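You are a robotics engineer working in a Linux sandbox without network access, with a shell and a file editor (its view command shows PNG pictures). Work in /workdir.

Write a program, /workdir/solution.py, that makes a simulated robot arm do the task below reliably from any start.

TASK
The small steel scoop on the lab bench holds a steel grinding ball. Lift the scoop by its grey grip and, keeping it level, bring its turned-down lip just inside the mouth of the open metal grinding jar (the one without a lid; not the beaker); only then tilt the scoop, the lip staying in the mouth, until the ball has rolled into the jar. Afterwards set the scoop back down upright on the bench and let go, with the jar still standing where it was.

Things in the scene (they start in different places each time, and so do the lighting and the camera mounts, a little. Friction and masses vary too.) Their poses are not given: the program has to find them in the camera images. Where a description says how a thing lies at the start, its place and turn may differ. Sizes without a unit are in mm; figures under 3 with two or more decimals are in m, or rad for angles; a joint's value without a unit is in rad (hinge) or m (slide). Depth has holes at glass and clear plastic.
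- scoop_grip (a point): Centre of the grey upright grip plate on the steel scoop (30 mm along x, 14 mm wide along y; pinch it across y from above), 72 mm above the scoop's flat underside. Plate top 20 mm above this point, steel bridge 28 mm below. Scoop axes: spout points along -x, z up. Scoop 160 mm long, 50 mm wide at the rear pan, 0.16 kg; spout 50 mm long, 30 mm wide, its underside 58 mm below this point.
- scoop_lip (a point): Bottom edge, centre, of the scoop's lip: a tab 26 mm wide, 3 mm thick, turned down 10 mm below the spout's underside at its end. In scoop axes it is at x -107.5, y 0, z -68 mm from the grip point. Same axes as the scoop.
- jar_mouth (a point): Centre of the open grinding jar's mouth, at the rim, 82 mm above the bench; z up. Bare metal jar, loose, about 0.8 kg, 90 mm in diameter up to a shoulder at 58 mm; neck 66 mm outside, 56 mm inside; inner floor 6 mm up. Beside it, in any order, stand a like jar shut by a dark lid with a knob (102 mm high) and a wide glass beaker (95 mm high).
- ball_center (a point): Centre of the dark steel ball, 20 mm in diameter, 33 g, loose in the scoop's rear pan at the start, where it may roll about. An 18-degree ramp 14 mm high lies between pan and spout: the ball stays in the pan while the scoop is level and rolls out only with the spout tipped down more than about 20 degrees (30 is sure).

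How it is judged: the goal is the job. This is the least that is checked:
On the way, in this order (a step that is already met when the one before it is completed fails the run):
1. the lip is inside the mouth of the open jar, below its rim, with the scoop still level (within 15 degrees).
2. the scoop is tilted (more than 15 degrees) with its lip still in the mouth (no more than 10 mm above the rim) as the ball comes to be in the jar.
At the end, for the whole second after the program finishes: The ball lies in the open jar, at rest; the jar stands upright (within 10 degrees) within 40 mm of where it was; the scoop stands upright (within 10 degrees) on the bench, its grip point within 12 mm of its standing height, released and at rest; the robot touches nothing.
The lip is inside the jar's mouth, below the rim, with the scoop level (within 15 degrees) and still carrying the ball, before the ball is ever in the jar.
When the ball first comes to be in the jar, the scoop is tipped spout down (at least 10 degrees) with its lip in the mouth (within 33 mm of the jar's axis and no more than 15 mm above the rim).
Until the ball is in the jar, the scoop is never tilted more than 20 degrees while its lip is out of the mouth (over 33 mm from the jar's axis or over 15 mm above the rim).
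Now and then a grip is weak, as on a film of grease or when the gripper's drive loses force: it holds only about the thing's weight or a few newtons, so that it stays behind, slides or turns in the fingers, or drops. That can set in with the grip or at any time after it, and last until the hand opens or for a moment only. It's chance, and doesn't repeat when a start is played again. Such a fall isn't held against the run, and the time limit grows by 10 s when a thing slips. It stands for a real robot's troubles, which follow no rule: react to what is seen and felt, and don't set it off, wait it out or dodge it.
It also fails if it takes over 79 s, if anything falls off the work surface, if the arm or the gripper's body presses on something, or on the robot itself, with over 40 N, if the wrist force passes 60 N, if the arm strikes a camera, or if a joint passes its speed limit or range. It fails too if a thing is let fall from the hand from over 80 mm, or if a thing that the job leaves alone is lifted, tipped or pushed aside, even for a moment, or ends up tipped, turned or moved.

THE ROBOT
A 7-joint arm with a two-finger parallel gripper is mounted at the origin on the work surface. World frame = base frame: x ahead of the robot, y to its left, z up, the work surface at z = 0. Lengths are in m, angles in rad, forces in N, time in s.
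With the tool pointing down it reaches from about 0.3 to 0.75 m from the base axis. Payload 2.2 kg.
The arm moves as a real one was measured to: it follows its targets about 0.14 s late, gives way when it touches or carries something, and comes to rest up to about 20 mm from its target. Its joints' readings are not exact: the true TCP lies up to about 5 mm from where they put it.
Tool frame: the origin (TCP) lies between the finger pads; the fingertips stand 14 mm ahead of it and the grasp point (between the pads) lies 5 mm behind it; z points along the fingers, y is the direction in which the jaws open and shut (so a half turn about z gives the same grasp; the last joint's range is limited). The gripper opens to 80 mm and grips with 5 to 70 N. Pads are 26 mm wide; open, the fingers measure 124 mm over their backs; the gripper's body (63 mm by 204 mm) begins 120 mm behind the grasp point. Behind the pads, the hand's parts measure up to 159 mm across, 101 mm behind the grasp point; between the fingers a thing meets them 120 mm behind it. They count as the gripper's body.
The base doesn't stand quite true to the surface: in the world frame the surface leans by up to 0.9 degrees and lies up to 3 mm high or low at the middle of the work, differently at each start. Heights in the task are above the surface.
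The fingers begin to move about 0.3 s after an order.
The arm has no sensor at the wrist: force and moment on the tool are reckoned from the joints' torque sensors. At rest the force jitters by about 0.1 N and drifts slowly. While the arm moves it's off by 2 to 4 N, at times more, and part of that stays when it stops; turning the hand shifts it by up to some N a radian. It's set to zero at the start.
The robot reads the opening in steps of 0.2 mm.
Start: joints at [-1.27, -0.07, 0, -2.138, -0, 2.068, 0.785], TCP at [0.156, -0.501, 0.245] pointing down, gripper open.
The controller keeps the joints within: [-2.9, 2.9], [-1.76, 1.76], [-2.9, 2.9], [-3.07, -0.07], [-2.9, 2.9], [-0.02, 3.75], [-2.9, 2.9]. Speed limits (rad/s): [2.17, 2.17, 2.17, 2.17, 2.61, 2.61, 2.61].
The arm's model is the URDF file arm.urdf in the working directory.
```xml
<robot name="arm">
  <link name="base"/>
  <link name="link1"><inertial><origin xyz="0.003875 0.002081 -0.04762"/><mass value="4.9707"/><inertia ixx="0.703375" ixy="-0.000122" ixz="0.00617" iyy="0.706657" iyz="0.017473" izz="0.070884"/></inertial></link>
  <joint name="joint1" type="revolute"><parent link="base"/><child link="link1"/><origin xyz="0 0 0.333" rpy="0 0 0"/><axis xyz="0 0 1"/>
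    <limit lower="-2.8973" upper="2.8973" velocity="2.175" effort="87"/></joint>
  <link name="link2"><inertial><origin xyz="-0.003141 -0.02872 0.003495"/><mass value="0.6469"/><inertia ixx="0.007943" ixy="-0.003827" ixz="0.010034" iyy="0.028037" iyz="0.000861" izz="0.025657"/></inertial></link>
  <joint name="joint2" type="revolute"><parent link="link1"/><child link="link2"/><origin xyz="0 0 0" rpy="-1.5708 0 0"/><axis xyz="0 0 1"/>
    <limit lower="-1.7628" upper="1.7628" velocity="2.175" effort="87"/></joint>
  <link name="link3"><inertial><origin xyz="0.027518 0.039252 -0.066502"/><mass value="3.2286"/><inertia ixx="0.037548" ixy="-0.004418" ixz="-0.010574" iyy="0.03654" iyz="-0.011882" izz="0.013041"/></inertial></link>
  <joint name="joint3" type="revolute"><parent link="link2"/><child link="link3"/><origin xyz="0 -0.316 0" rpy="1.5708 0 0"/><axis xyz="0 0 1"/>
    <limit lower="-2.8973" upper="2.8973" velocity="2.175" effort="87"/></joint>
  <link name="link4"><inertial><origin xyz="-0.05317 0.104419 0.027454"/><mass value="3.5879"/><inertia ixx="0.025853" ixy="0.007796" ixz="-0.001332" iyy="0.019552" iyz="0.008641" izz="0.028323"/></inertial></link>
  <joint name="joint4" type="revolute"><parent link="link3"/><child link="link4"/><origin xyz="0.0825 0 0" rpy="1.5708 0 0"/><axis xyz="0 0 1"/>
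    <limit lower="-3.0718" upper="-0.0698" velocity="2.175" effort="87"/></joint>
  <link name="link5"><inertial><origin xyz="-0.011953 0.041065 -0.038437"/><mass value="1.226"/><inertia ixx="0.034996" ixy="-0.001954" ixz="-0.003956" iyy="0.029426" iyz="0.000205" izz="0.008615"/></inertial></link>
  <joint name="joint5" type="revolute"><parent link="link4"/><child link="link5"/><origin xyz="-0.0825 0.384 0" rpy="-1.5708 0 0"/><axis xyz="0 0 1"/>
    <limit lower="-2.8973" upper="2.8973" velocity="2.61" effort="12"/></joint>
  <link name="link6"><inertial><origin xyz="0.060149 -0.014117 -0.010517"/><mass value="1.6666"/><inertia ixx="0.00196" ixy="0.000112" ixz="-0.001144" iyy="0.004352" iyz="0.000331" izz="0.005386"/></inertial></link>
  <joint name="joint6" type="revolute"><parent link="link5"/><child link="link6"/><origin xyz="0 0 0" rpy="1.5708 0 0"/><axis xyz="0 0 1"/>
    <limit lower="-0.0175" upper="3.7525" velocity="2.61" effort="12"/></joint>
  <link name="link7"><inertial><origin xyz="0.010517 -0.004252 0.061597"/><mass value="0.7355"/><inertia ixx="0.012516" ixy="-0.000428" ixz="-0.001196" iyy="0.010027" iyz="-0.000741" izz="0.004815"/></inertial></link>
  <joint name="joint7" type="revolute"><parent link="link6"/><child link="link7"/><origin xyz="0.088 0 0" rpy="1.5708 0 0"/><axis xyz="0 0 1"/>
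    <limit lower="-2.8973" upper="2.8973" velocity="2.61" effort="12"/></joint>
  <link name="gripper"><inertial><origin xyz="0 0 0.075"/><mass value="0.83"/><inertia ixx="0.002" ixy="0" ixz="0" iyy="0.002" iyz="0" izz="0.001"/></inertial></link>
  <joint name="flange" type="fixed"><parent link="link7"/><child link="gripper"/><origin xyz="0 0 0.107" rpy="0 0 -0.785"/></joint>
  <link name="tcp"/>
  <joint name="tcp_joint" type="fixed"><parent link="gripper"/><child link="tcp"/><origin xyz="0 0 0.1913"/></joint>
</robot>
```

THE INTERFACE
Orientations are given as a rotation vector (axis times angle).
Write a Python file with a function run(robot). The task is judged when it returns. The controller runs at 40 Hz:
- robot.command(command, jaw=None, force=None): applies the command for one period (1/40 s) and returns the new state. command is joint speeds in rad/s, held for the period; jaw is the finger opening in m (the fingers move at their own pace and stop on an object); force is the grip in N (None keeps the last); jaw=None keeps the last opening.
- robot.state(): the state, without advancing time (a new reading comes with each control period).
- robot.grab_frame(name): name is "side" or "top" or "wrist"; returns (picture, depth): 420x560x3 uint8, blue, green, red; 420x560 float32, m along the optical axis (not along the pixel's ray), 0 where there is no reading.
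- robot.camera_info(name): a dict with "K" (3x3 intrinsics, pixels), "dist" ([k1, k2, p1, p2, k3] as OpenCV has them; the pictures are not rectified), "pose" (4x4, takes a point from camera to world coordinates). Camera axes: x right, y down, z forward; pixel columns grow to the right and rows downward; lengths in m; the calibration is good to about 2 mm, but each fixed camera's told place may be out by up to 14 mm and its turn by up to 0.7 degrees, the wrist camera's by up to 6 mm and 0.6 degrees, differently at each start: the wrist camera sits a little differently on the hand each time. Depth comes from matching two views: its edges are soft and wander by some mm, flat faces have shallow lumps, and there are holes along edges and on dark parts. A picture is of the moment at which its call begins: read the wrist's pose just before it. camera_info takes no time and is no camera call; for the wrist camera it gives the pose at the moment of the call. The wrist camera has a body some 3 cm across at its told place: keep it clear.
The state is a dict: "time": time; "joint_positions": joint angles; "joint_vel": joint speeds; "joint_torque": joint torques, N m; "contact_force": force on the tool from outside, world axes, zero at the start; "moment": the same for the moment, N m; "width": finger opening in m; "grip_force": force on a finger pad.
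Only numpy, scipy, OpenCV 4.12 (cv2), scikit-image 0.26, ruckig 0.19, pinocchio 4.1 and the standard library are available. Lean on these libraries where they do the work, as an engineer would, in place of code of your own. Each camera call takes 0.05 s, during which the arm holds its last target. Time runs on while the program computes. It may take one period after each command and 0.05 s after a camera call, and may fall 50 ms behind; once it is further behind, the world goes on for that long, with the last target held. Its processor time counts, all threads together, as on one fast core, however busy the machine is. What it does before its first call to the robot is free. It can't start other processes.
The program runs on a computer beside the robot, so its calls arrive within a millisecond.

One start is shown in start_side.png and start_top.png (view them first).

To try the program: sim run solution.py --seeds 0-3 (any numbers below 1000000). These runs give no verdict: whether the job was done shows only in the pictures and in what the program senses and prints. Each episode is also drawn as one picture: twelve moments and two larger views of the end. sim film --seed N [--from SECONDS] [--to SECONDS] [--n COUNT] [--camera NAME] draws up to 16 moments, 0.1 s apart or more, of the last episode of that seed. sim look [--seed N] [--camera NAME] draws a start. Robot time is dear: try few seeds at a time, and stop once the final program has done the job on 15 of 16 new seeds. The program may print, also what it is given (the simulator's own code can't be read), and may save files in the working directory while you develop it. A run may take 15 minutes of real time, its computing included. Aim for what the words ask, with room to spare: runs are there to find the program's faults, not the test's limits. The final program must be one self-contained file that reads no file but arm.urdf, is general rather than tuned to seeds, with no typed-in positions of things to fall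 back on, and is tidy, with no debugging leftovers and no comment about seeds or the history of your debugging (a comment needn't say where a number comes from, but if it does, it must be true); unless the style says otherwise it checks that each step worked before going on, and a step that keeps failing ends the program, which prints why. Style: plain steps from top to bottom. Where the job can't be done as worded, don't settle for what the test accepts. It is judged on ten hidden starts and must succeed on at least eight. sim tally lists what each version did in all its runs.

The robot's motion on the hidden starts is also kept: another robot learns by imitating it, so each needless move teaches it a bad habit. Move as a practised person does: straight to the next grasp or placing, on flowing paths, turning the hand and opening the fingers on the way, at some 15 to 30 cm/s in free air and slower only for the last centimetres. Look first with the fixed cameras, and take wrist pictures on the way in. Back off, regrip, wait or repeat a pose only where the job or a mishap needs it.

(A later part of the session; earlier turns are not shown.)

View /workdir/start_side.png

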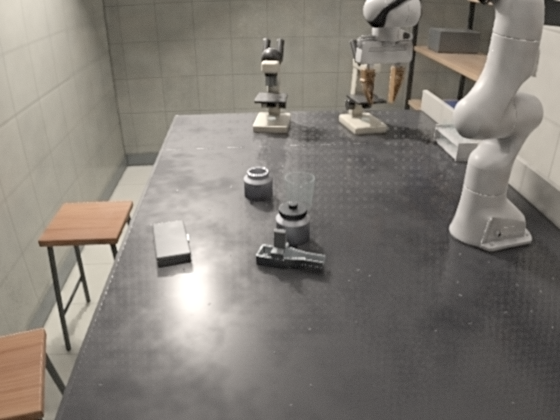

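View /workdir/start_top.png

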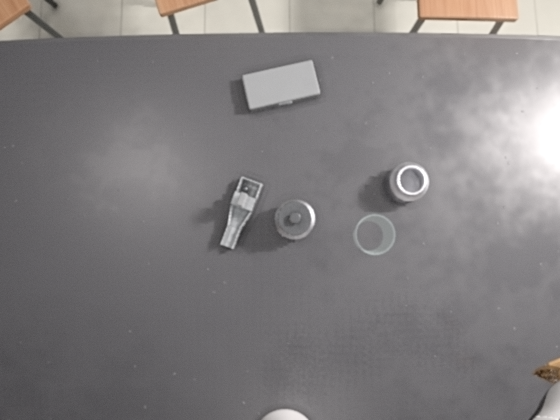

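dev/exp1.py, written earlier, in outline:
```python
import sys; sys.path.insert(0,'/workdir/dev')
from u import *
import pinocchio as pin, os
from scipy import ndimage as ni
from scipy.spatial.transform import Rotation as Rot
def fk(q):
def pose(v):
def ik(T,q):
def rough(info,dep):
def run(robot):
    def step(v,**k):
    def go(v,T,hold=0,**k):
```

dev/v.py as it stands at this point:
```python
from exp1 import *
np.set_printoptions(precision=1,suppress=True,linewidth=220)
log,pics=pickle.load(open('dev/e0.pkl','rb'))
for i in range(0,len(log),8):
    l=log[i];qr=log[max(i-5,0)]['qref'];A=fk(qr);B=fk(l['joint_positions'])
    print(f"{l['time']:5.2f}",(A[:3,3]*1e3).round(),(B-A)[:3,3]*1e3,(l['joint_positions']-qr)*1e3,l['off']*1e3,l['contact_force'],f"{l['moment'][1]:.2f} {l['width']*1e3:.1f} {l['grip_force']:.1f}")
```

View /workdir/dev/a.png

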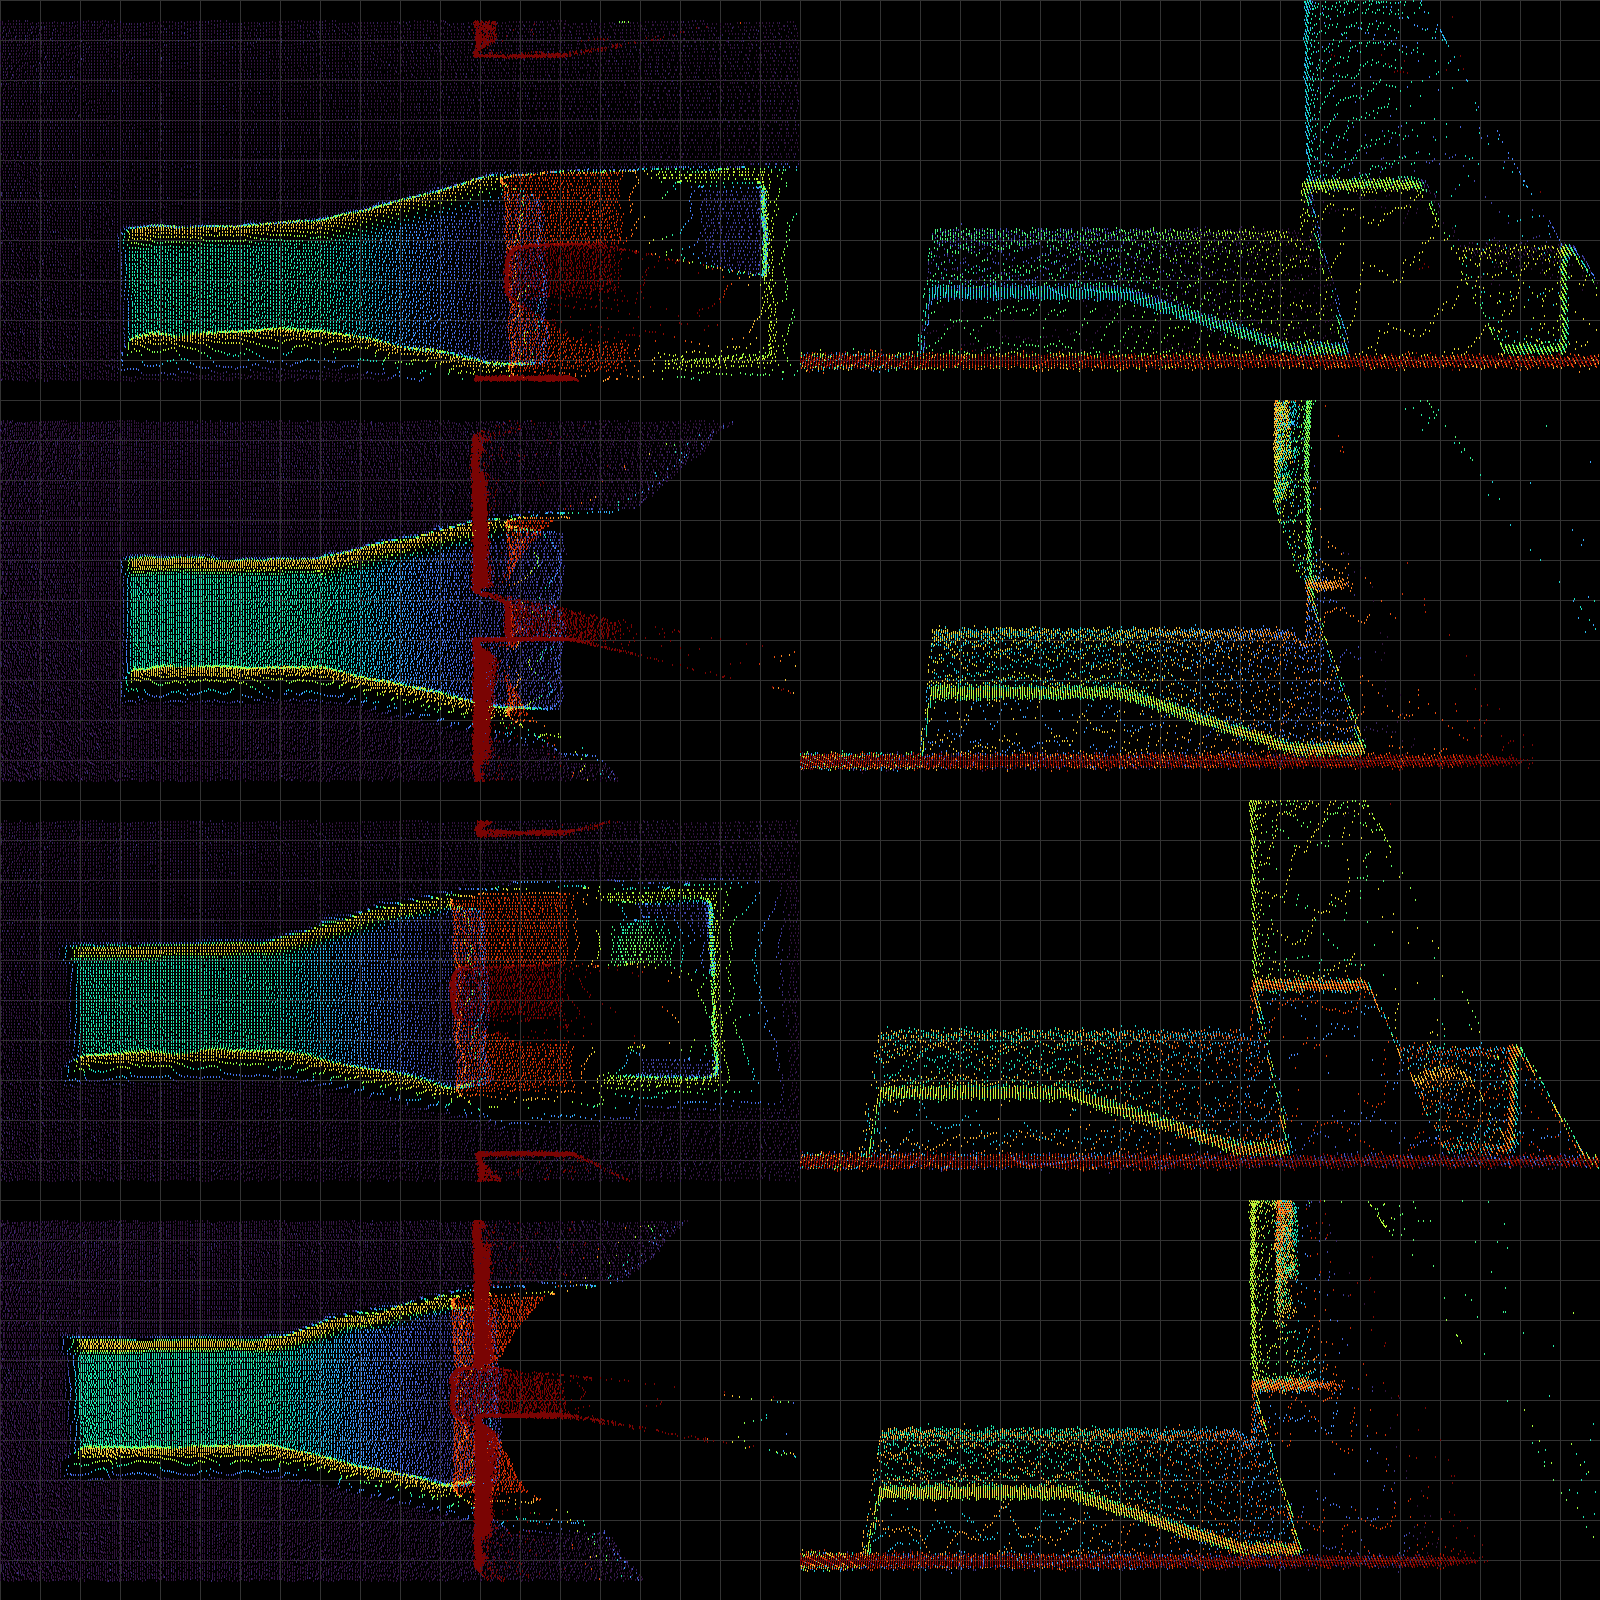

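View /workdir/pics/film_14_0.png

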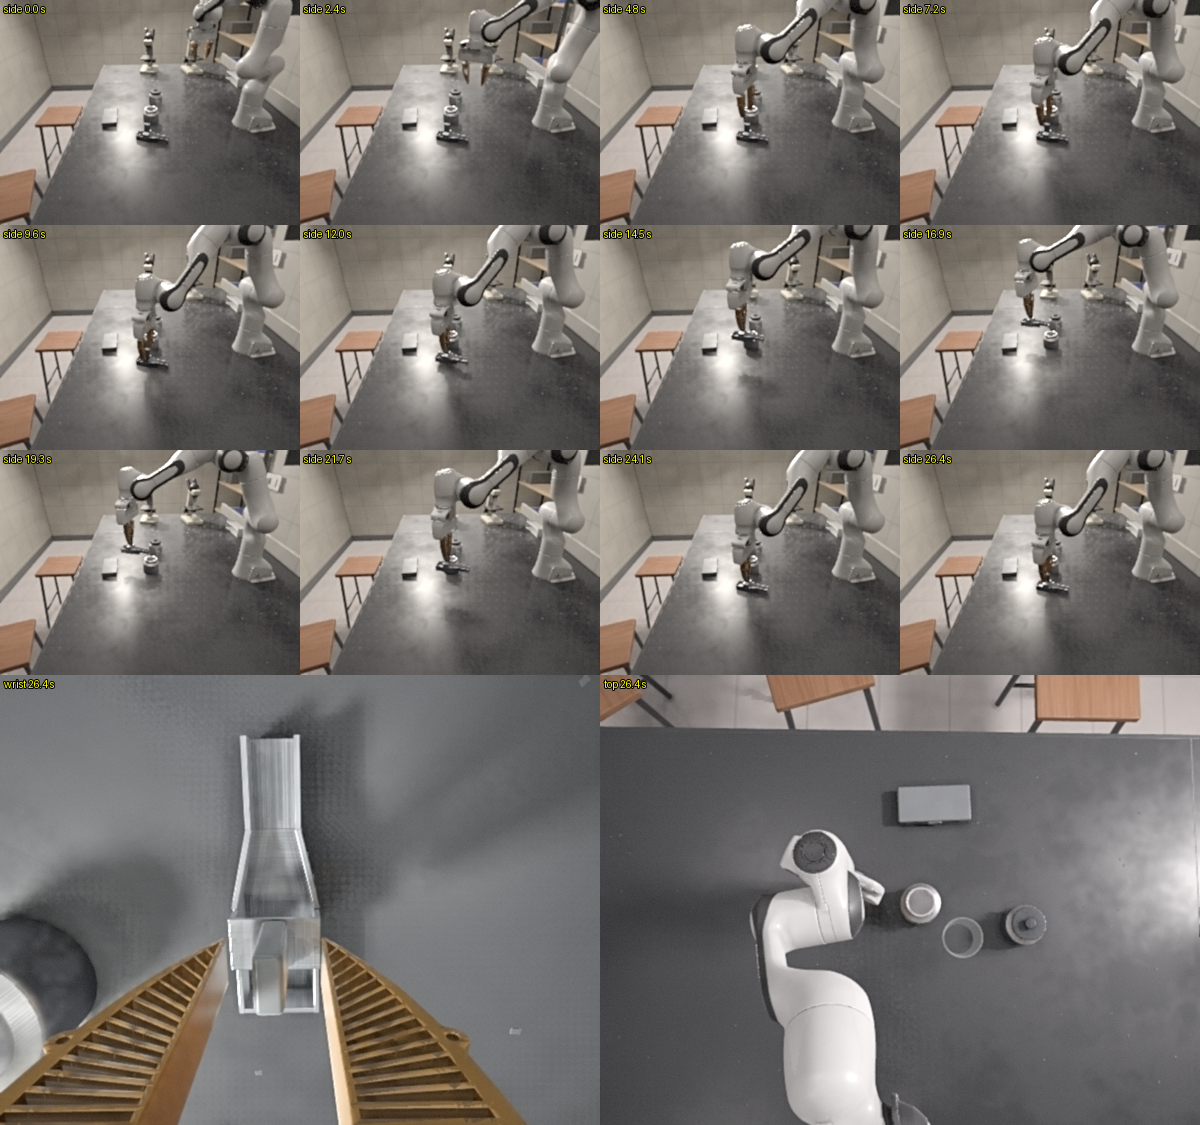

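```bash
cd /workdir; cat > dev/v.py <<'E'
from exp1 import *
from scipy.signal import savgol_filter as sg
np.set_printoptions(precision=4,suppress=True,linewidth=220)
rows=[]
for e in (0,1):
  log,pics=pickle.load(open(f'dev/e{e}.pkl','rb'))
  t=np.array([l['time'] for l in log]);q=np.array([l['joint_positions'] for l in log]);qt=np.array([l['qref']+l['off'] for l in log])
  tt=np.arange(t[0],t[-1],.025);q=np.array([np.interp(tt,t,x) for x in q.T]).T;qt=np.array([np.interp(tt,t,x) for x in qt.T]).T
  v=sg(q,5,2,1,.025,axis=0);a=sg(q,9,3,2,.025,axis=0);Ma=np.array([pin.crba(m,D,x)@y for x,y in zip(q,a)])
  row=[]
  for j in range(7):
    k=abs(v[:,j])>.015;E=(qt-q)[:,j]
    A=np.c_[v[:,j],np.sign(v[:,j]),np.ones(len(v)),a[:,j],Ma[:,j]][k];c=np.linalg.lstsq(A,E[k],rcond=None)[0];print(e,j+1,k.sum(),c,np.std(A@c-E[k]).round(4))
    im=np.zeros((400,400,3),np.uint8);im[200]=im[:,200]=80
    cv2.polylines(im,[np.c_[200+v[:,j]*600,200-(E-.1*v[:,j])*3000].astype(np.int32)],False,(0,255,255));row.append(im)
  row.append(im*0);rows+=[np.hstack(row[:4]),np.hstack(row[4:])]
  print(np.diff(q[415:440],axis=0).std(0))
cv2.imwrite('dev/a.png',np.vstack(rows))
E
python3 dev/v.py
```

View /workdir/dev/a.png

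```text
0 1 354 [ 0.1165  0.0144  0.0025  0.0025 -0.    ] 0.0047
0 2 446 [ 0.1998  0.0158 -0.0136  0.0129  0.0052] 0.0104
0 3 285 [ 0.1912  0.0067 -0.0061  0.0257 -0.0059] 0.0083
0 4 437 [ 0.213   0.0178 -0.0013  0.0211 -0.02  ] 0.0122
0 5 65 [ 0.0923  0.0234 -0.0004  0.0059 -0.1247] 0.0021
0 6 435 [ 0.1323  0.0217 -0.0069  0.0072 -0.0615] 0.0071
0 7 291 [ 0.1528  0.0137  0.0065  0.01   -0.2387] 0.0039
[0.     0.     0.0001 0.     0.     0.0001 0.    ]
1 1 355 [0.1138 0.0154 0.0018 0.0003 0.0003] 0.0045
1 2 434 [ 0.1857  0.0186 -0.0137  0.0083  0.0074] 0.0098
1 3 282 [ 0.1964  0.0076 -0.0066  0.0255 -0.0084] 0.0081
1 4 451 [ 0.2218  0.0143 -0.0011  0.0243 -0.0225] 0.0113
1 5 29 [ 0.1067  0.02   -0.0006  0.0041  0.0274] 0.0
1 6 416 [ 0.1229  0.0214 -0.0072  0.0088 -0.0487] 0.0058
1 7 290 [0.1571 0.0093 0.0031 0.007  0.0491] 0.0035
[0.     0.     0.     0.0001 0.     0.0001 0.    ]
```

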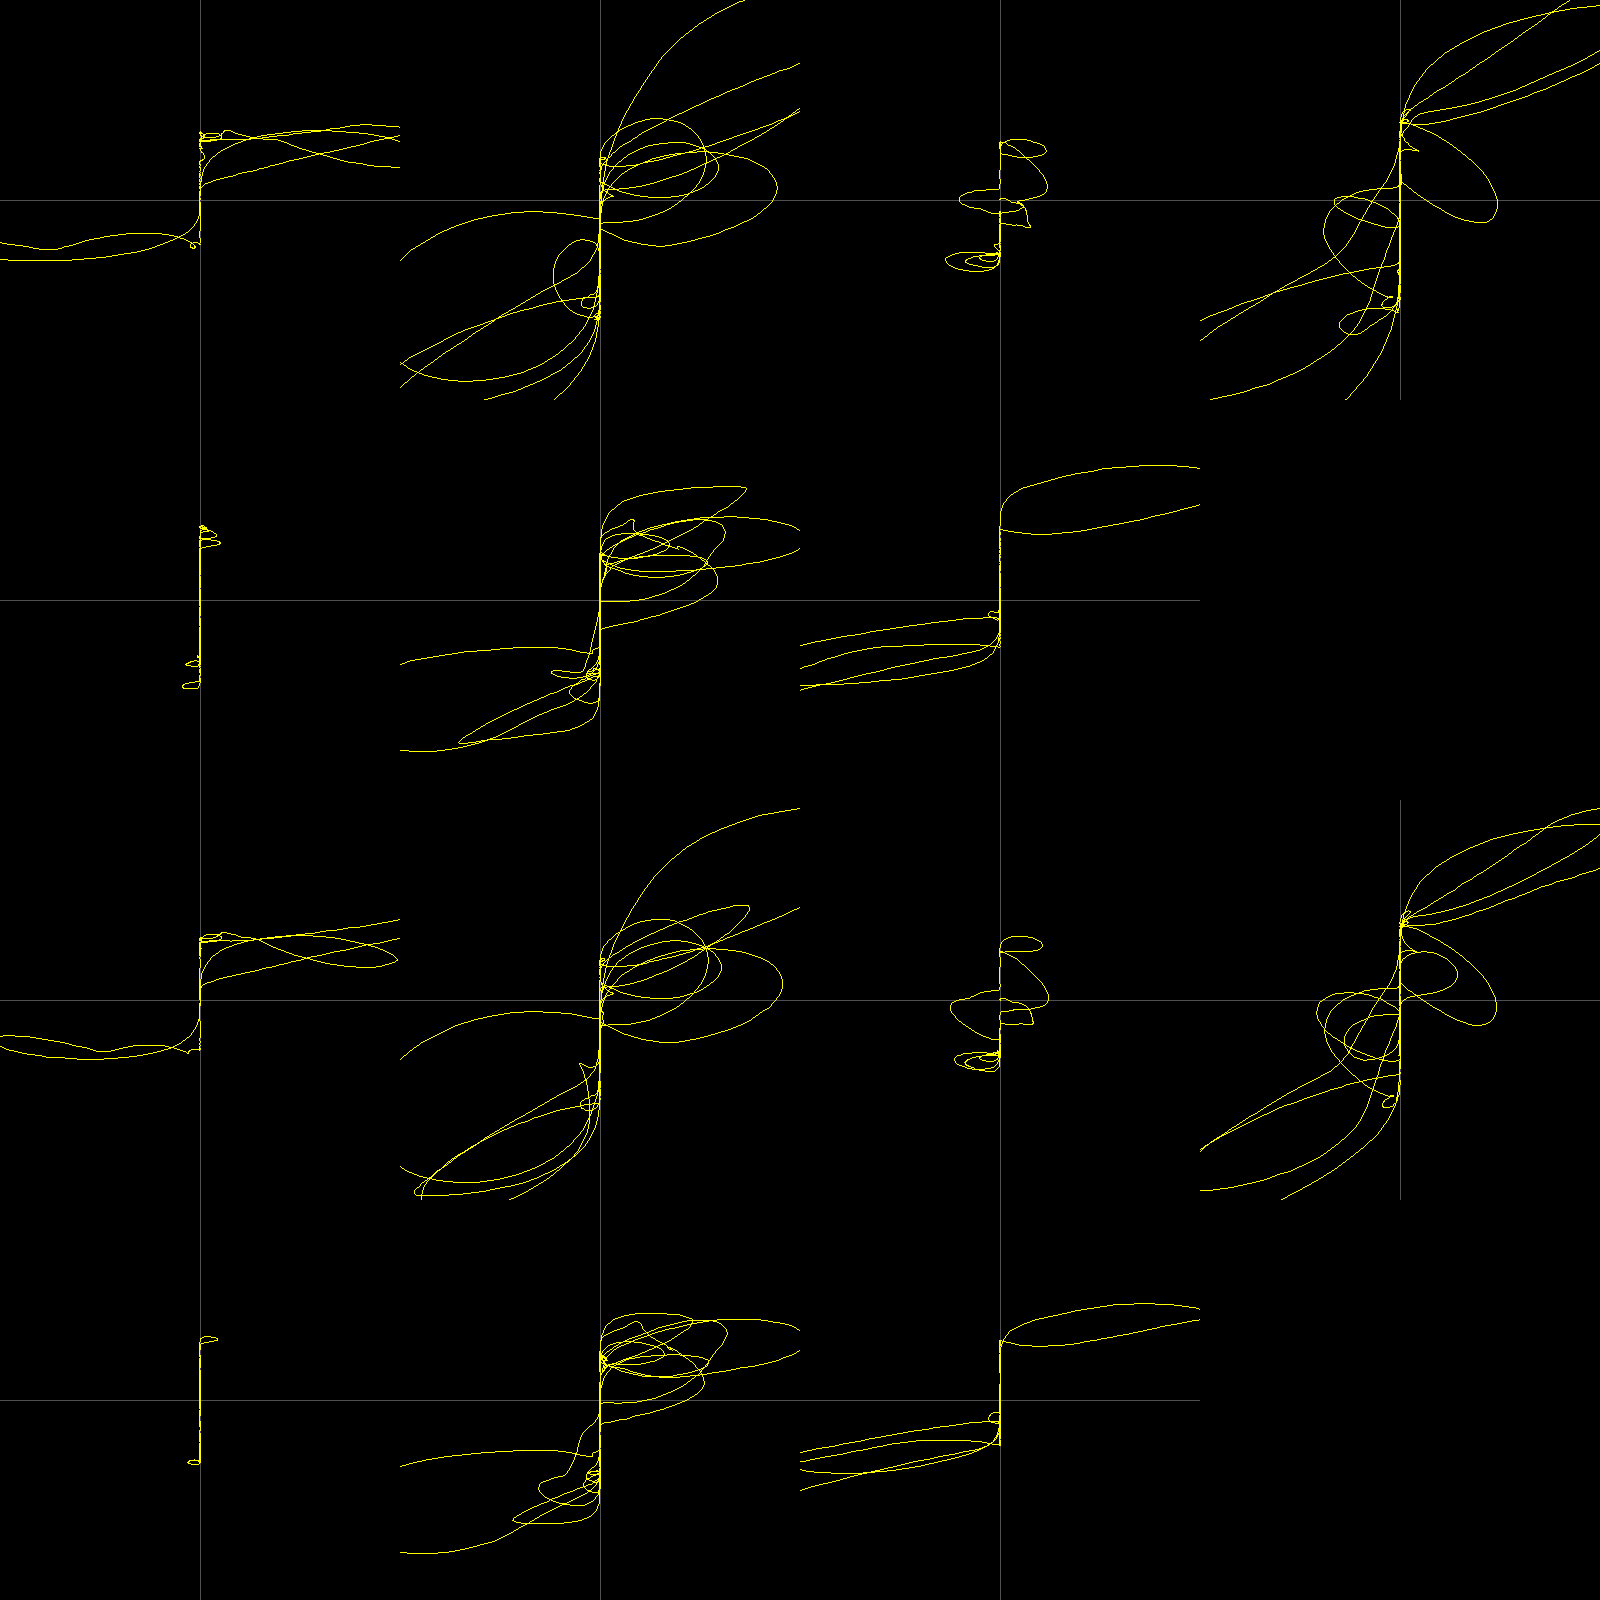

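```bash
cd /workdir; cat > dev/idf.py <<'E'
from exp1 import *
from scipy.signal import savgol_filter as sg
from scipy.optimize import least_squares
np.set_printoptions(precision=3,suppress=True,linewidth=220)
def load(e,delay):
  log,pics=pickle.load(open(f'dev/e{e}.pkl','rb'))
  t=np.array([l['time'] for l in log]);q=np.array([l['joint_positions'] for l in log]);qt=np.array([l['qref']+l['off'] for l in log])
  tt=np.arange(t[0],t[-1],.025);q=np.array([np.interp(tt,t,x) for x in q.T]).T;qt=np.array([np.interp(tt-delay,t,x) for x in qt.T]).T
  v=sg(q,5,2,1,.025,axis=0);a=sg(q,9,3,2,.025,axis=0)
  Ma=np.array([pin.rnea(m,D,x,w,y)-pin.rnea(m,D,x,0*w,0*y) for x,w,y in zip(q,v,a)])
  J=np.array([pin.computeFrameJacobian(m,D,x,m.getFrameId(FR),pin.LOCAL_WORLD_ALIGNED) for x in q])
  hold=np.array([l['width']<.02 for l in log]);hold=np.interp(tt,t,hold)*(tt>11.9)*(tt<23)
  return q,qt-q,v,a,Ma,J,hold
for FR in('gripper','tcp'):
 for delay in(0,.0125,.025,.04):
  q,E,v,a,Ma,J,hold=[np.concatenate(x) for x in zip(load(0,delay),load(1,delay))]
  def JJ(k,x):return np.einsum('nij,ni->nj',J,np.repeat(k,3)*np.einsum('nij,nj->ni',J,x))
  p0=np.r_[40,30,50,25,35,25,10, 400,15, 4,6,5,5,3,2,1, 37,2, [.7]*7,[0]*7,[.1]*7]
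  def res(p,full=0):
    r=p[:7]*E+JJ(p[7:9],E)-p[9:16]*v-JJ(p[16:18],v)-Ma-p[18:25]*np.sign(v)-p[25:32]-p[32:39]*a-J[:,2]*1.9*hold[:,None]
    k=abs(v)>.02
    if full:return [r[k[:,j],j].std() for j in range(7)]
    return np.r_[r[k],(p[:7]/p0[:7]-1)*10]
  s=least_squares(res,p0);p=s.x;print(FR,delay,s.cost,np.array(res(p,1)));print('  K',p[:9],'D',p[9:18],'\n  f',p[18:25],'b',p[25:32],'arm',p[32:])
E
python3 dev/idf.py
```

```text
gripper 0 34.256998425486636 [0.119 0.184 0.131 0.14  0.02  0.063 0.037]
  K [ 36.799  27.812  49.244  24.035  34.987  23.581   9.951 311.624  14.178] D [ 5.64   5.916  6.236  5.665  1.656  2.51   1.452 32.686  2.025] 
  f [0.817 1.314 0.633 0.76  1.094 0.509 0.328] b [ 0.131 -0.974  0.04   0.416 -0.062 -0.037  0.057] arm [0.081 0.321 0.08  0.359 0.172 0.125 0.109]
gripper 0.0125 32.38010310067421 [0.126 0.171 0.141 0.129 0.026 0.061 0.034]
  K [ 36.12   28.825  47.588  23.915  34.979  23.625   9.953 323.303  14.394] D [ 5.067  5.938  5.269  5.369  1.096  2.258  1.361 30.729  1.858] 
  f [0.792 1.331 0.579 0.759 1.096 0.503 0.322] b [ 0.134 -1.031  0.035  0.439 -0.076 -0.033  0.056] arm [-0.088  0.244 -0.045  0.262  0.148  0.101  0.07 ]
gripper 0.025 34.23098922013253 [0.138 0.17  0.159 0.123 0.034 0.058 0.036]
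  K [ 35.381  29.807  45.698  23.667  34.967  23.675   9.952 333.012  14.318] D [ 4.498  5.929  4.156  5.054  0.636  2.015  1.276 28.352  1.651] 
  f [0.764 1.34  0.524 0.754 1.089 0.495 0.312] b [ 0.136 -1.079  0.026  0.454 -0.091 -0.031  0.055] arm [-0.273  0.15  -0.182  0.159  0.126  0.081  0.031]
gripper 0.04 40.14210788324657 [0.151 0.183 0.18  0.124 0.042 0.056 0.041]
  K [ 34.646  30.74   43.69   23.283  34.954  23.718   9.948 340.361  13.974] D [ 3.855  5.823  2.837  4.659  0.181  1.717  1.168 24.713  1.38 ] 
  f [0.735 1.337 0.471 0.742 1.074 0.484 0.297] b [ 0.136 -1.113  0.016  0.461 -0.106 -0.032  0.053] arm [-0.461  0.027 -0.325  0.047  0.102  0.062 -0.007]
tcp 0 106.20747596443799 [0.187 0.214 0.287 0.262 0.21  0.192 0.02 ]
  K [ 38.289  33.043  38.114  18.08   35.32   30.317  10.003 219.719  15.437] D [ 6.443  5.798  4.824  5.305  2.408  3.763  1.143 19.77   2.377] 
  f [0.487 1.054 0.653 0.519 1.439 0.62  0.411] b [ 0.081 -0.677 -0.07   0.301  0.361 -0.065  0.076] arm [-0.002 -0.016 -0.249  0.501 -0.228  0.112  0.107]
tcp 0.0125 110.00973948879708 [0.196 0.205 0.309 0.261 0.196 0.192 0.008]
  K [ 37.806  33.876  36.729  17.97   35.299  30.283  10.005 223.449  15.282] D [ 5.889  5.68   4.041  5.081  2.447  3.445  1.038 17.897  2.156] 
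  f [0.464 1.051 0.61  0.515 1.419 0.607 0.403] b [ 0.077 -0.699 -0.079  0.304  0.331 -0.067  0.076] arm [-0.158 -0.097 -0.368  0.417 -0.261  0.076  0.065]
tcp 0.025 116.76571299976393 [0.207 0.204 0.332 0.263 0.18  0.193 0.008]
  K [ 37.283  34.634  35.291  17.794  35.272  30.209  10.004 225.47   14.799] D [ 5.335  5.532  3.151  4.843  2.588  3.131  0.94  15.81   1.897] 
  f [0.442 1.043 0.568 0.507 1.387 0.591 0.39 ] b [ 0.072 -0.711 -0.09   0.299  0.298 -0.072  0.075] arm [-0.324 -0.188 -0.493  0.327 -0.292  0.043  0.024]
tcp 0.04 126.29581217928494 [0.218 0.213 0.353 0.269 0.162 0.192 0.019]
  K [ 36.769  35.314  33.929  17.58   35.242  30.079   9.998 225.706  13.999] D [ 4.695  5.272  2.123  4.55   2.663  2.74   0.823 12.987  1.578] 
  f [0.421 1.025 0.529 0.498 1.345 0.571 0.37 ] b [ 0.066 -0.712 -0.102  0.286  0.263 -0.079  0.073] arm [-0.489 -0.3   -0.619  0.231 -0.318  0.01  -0.014]
```

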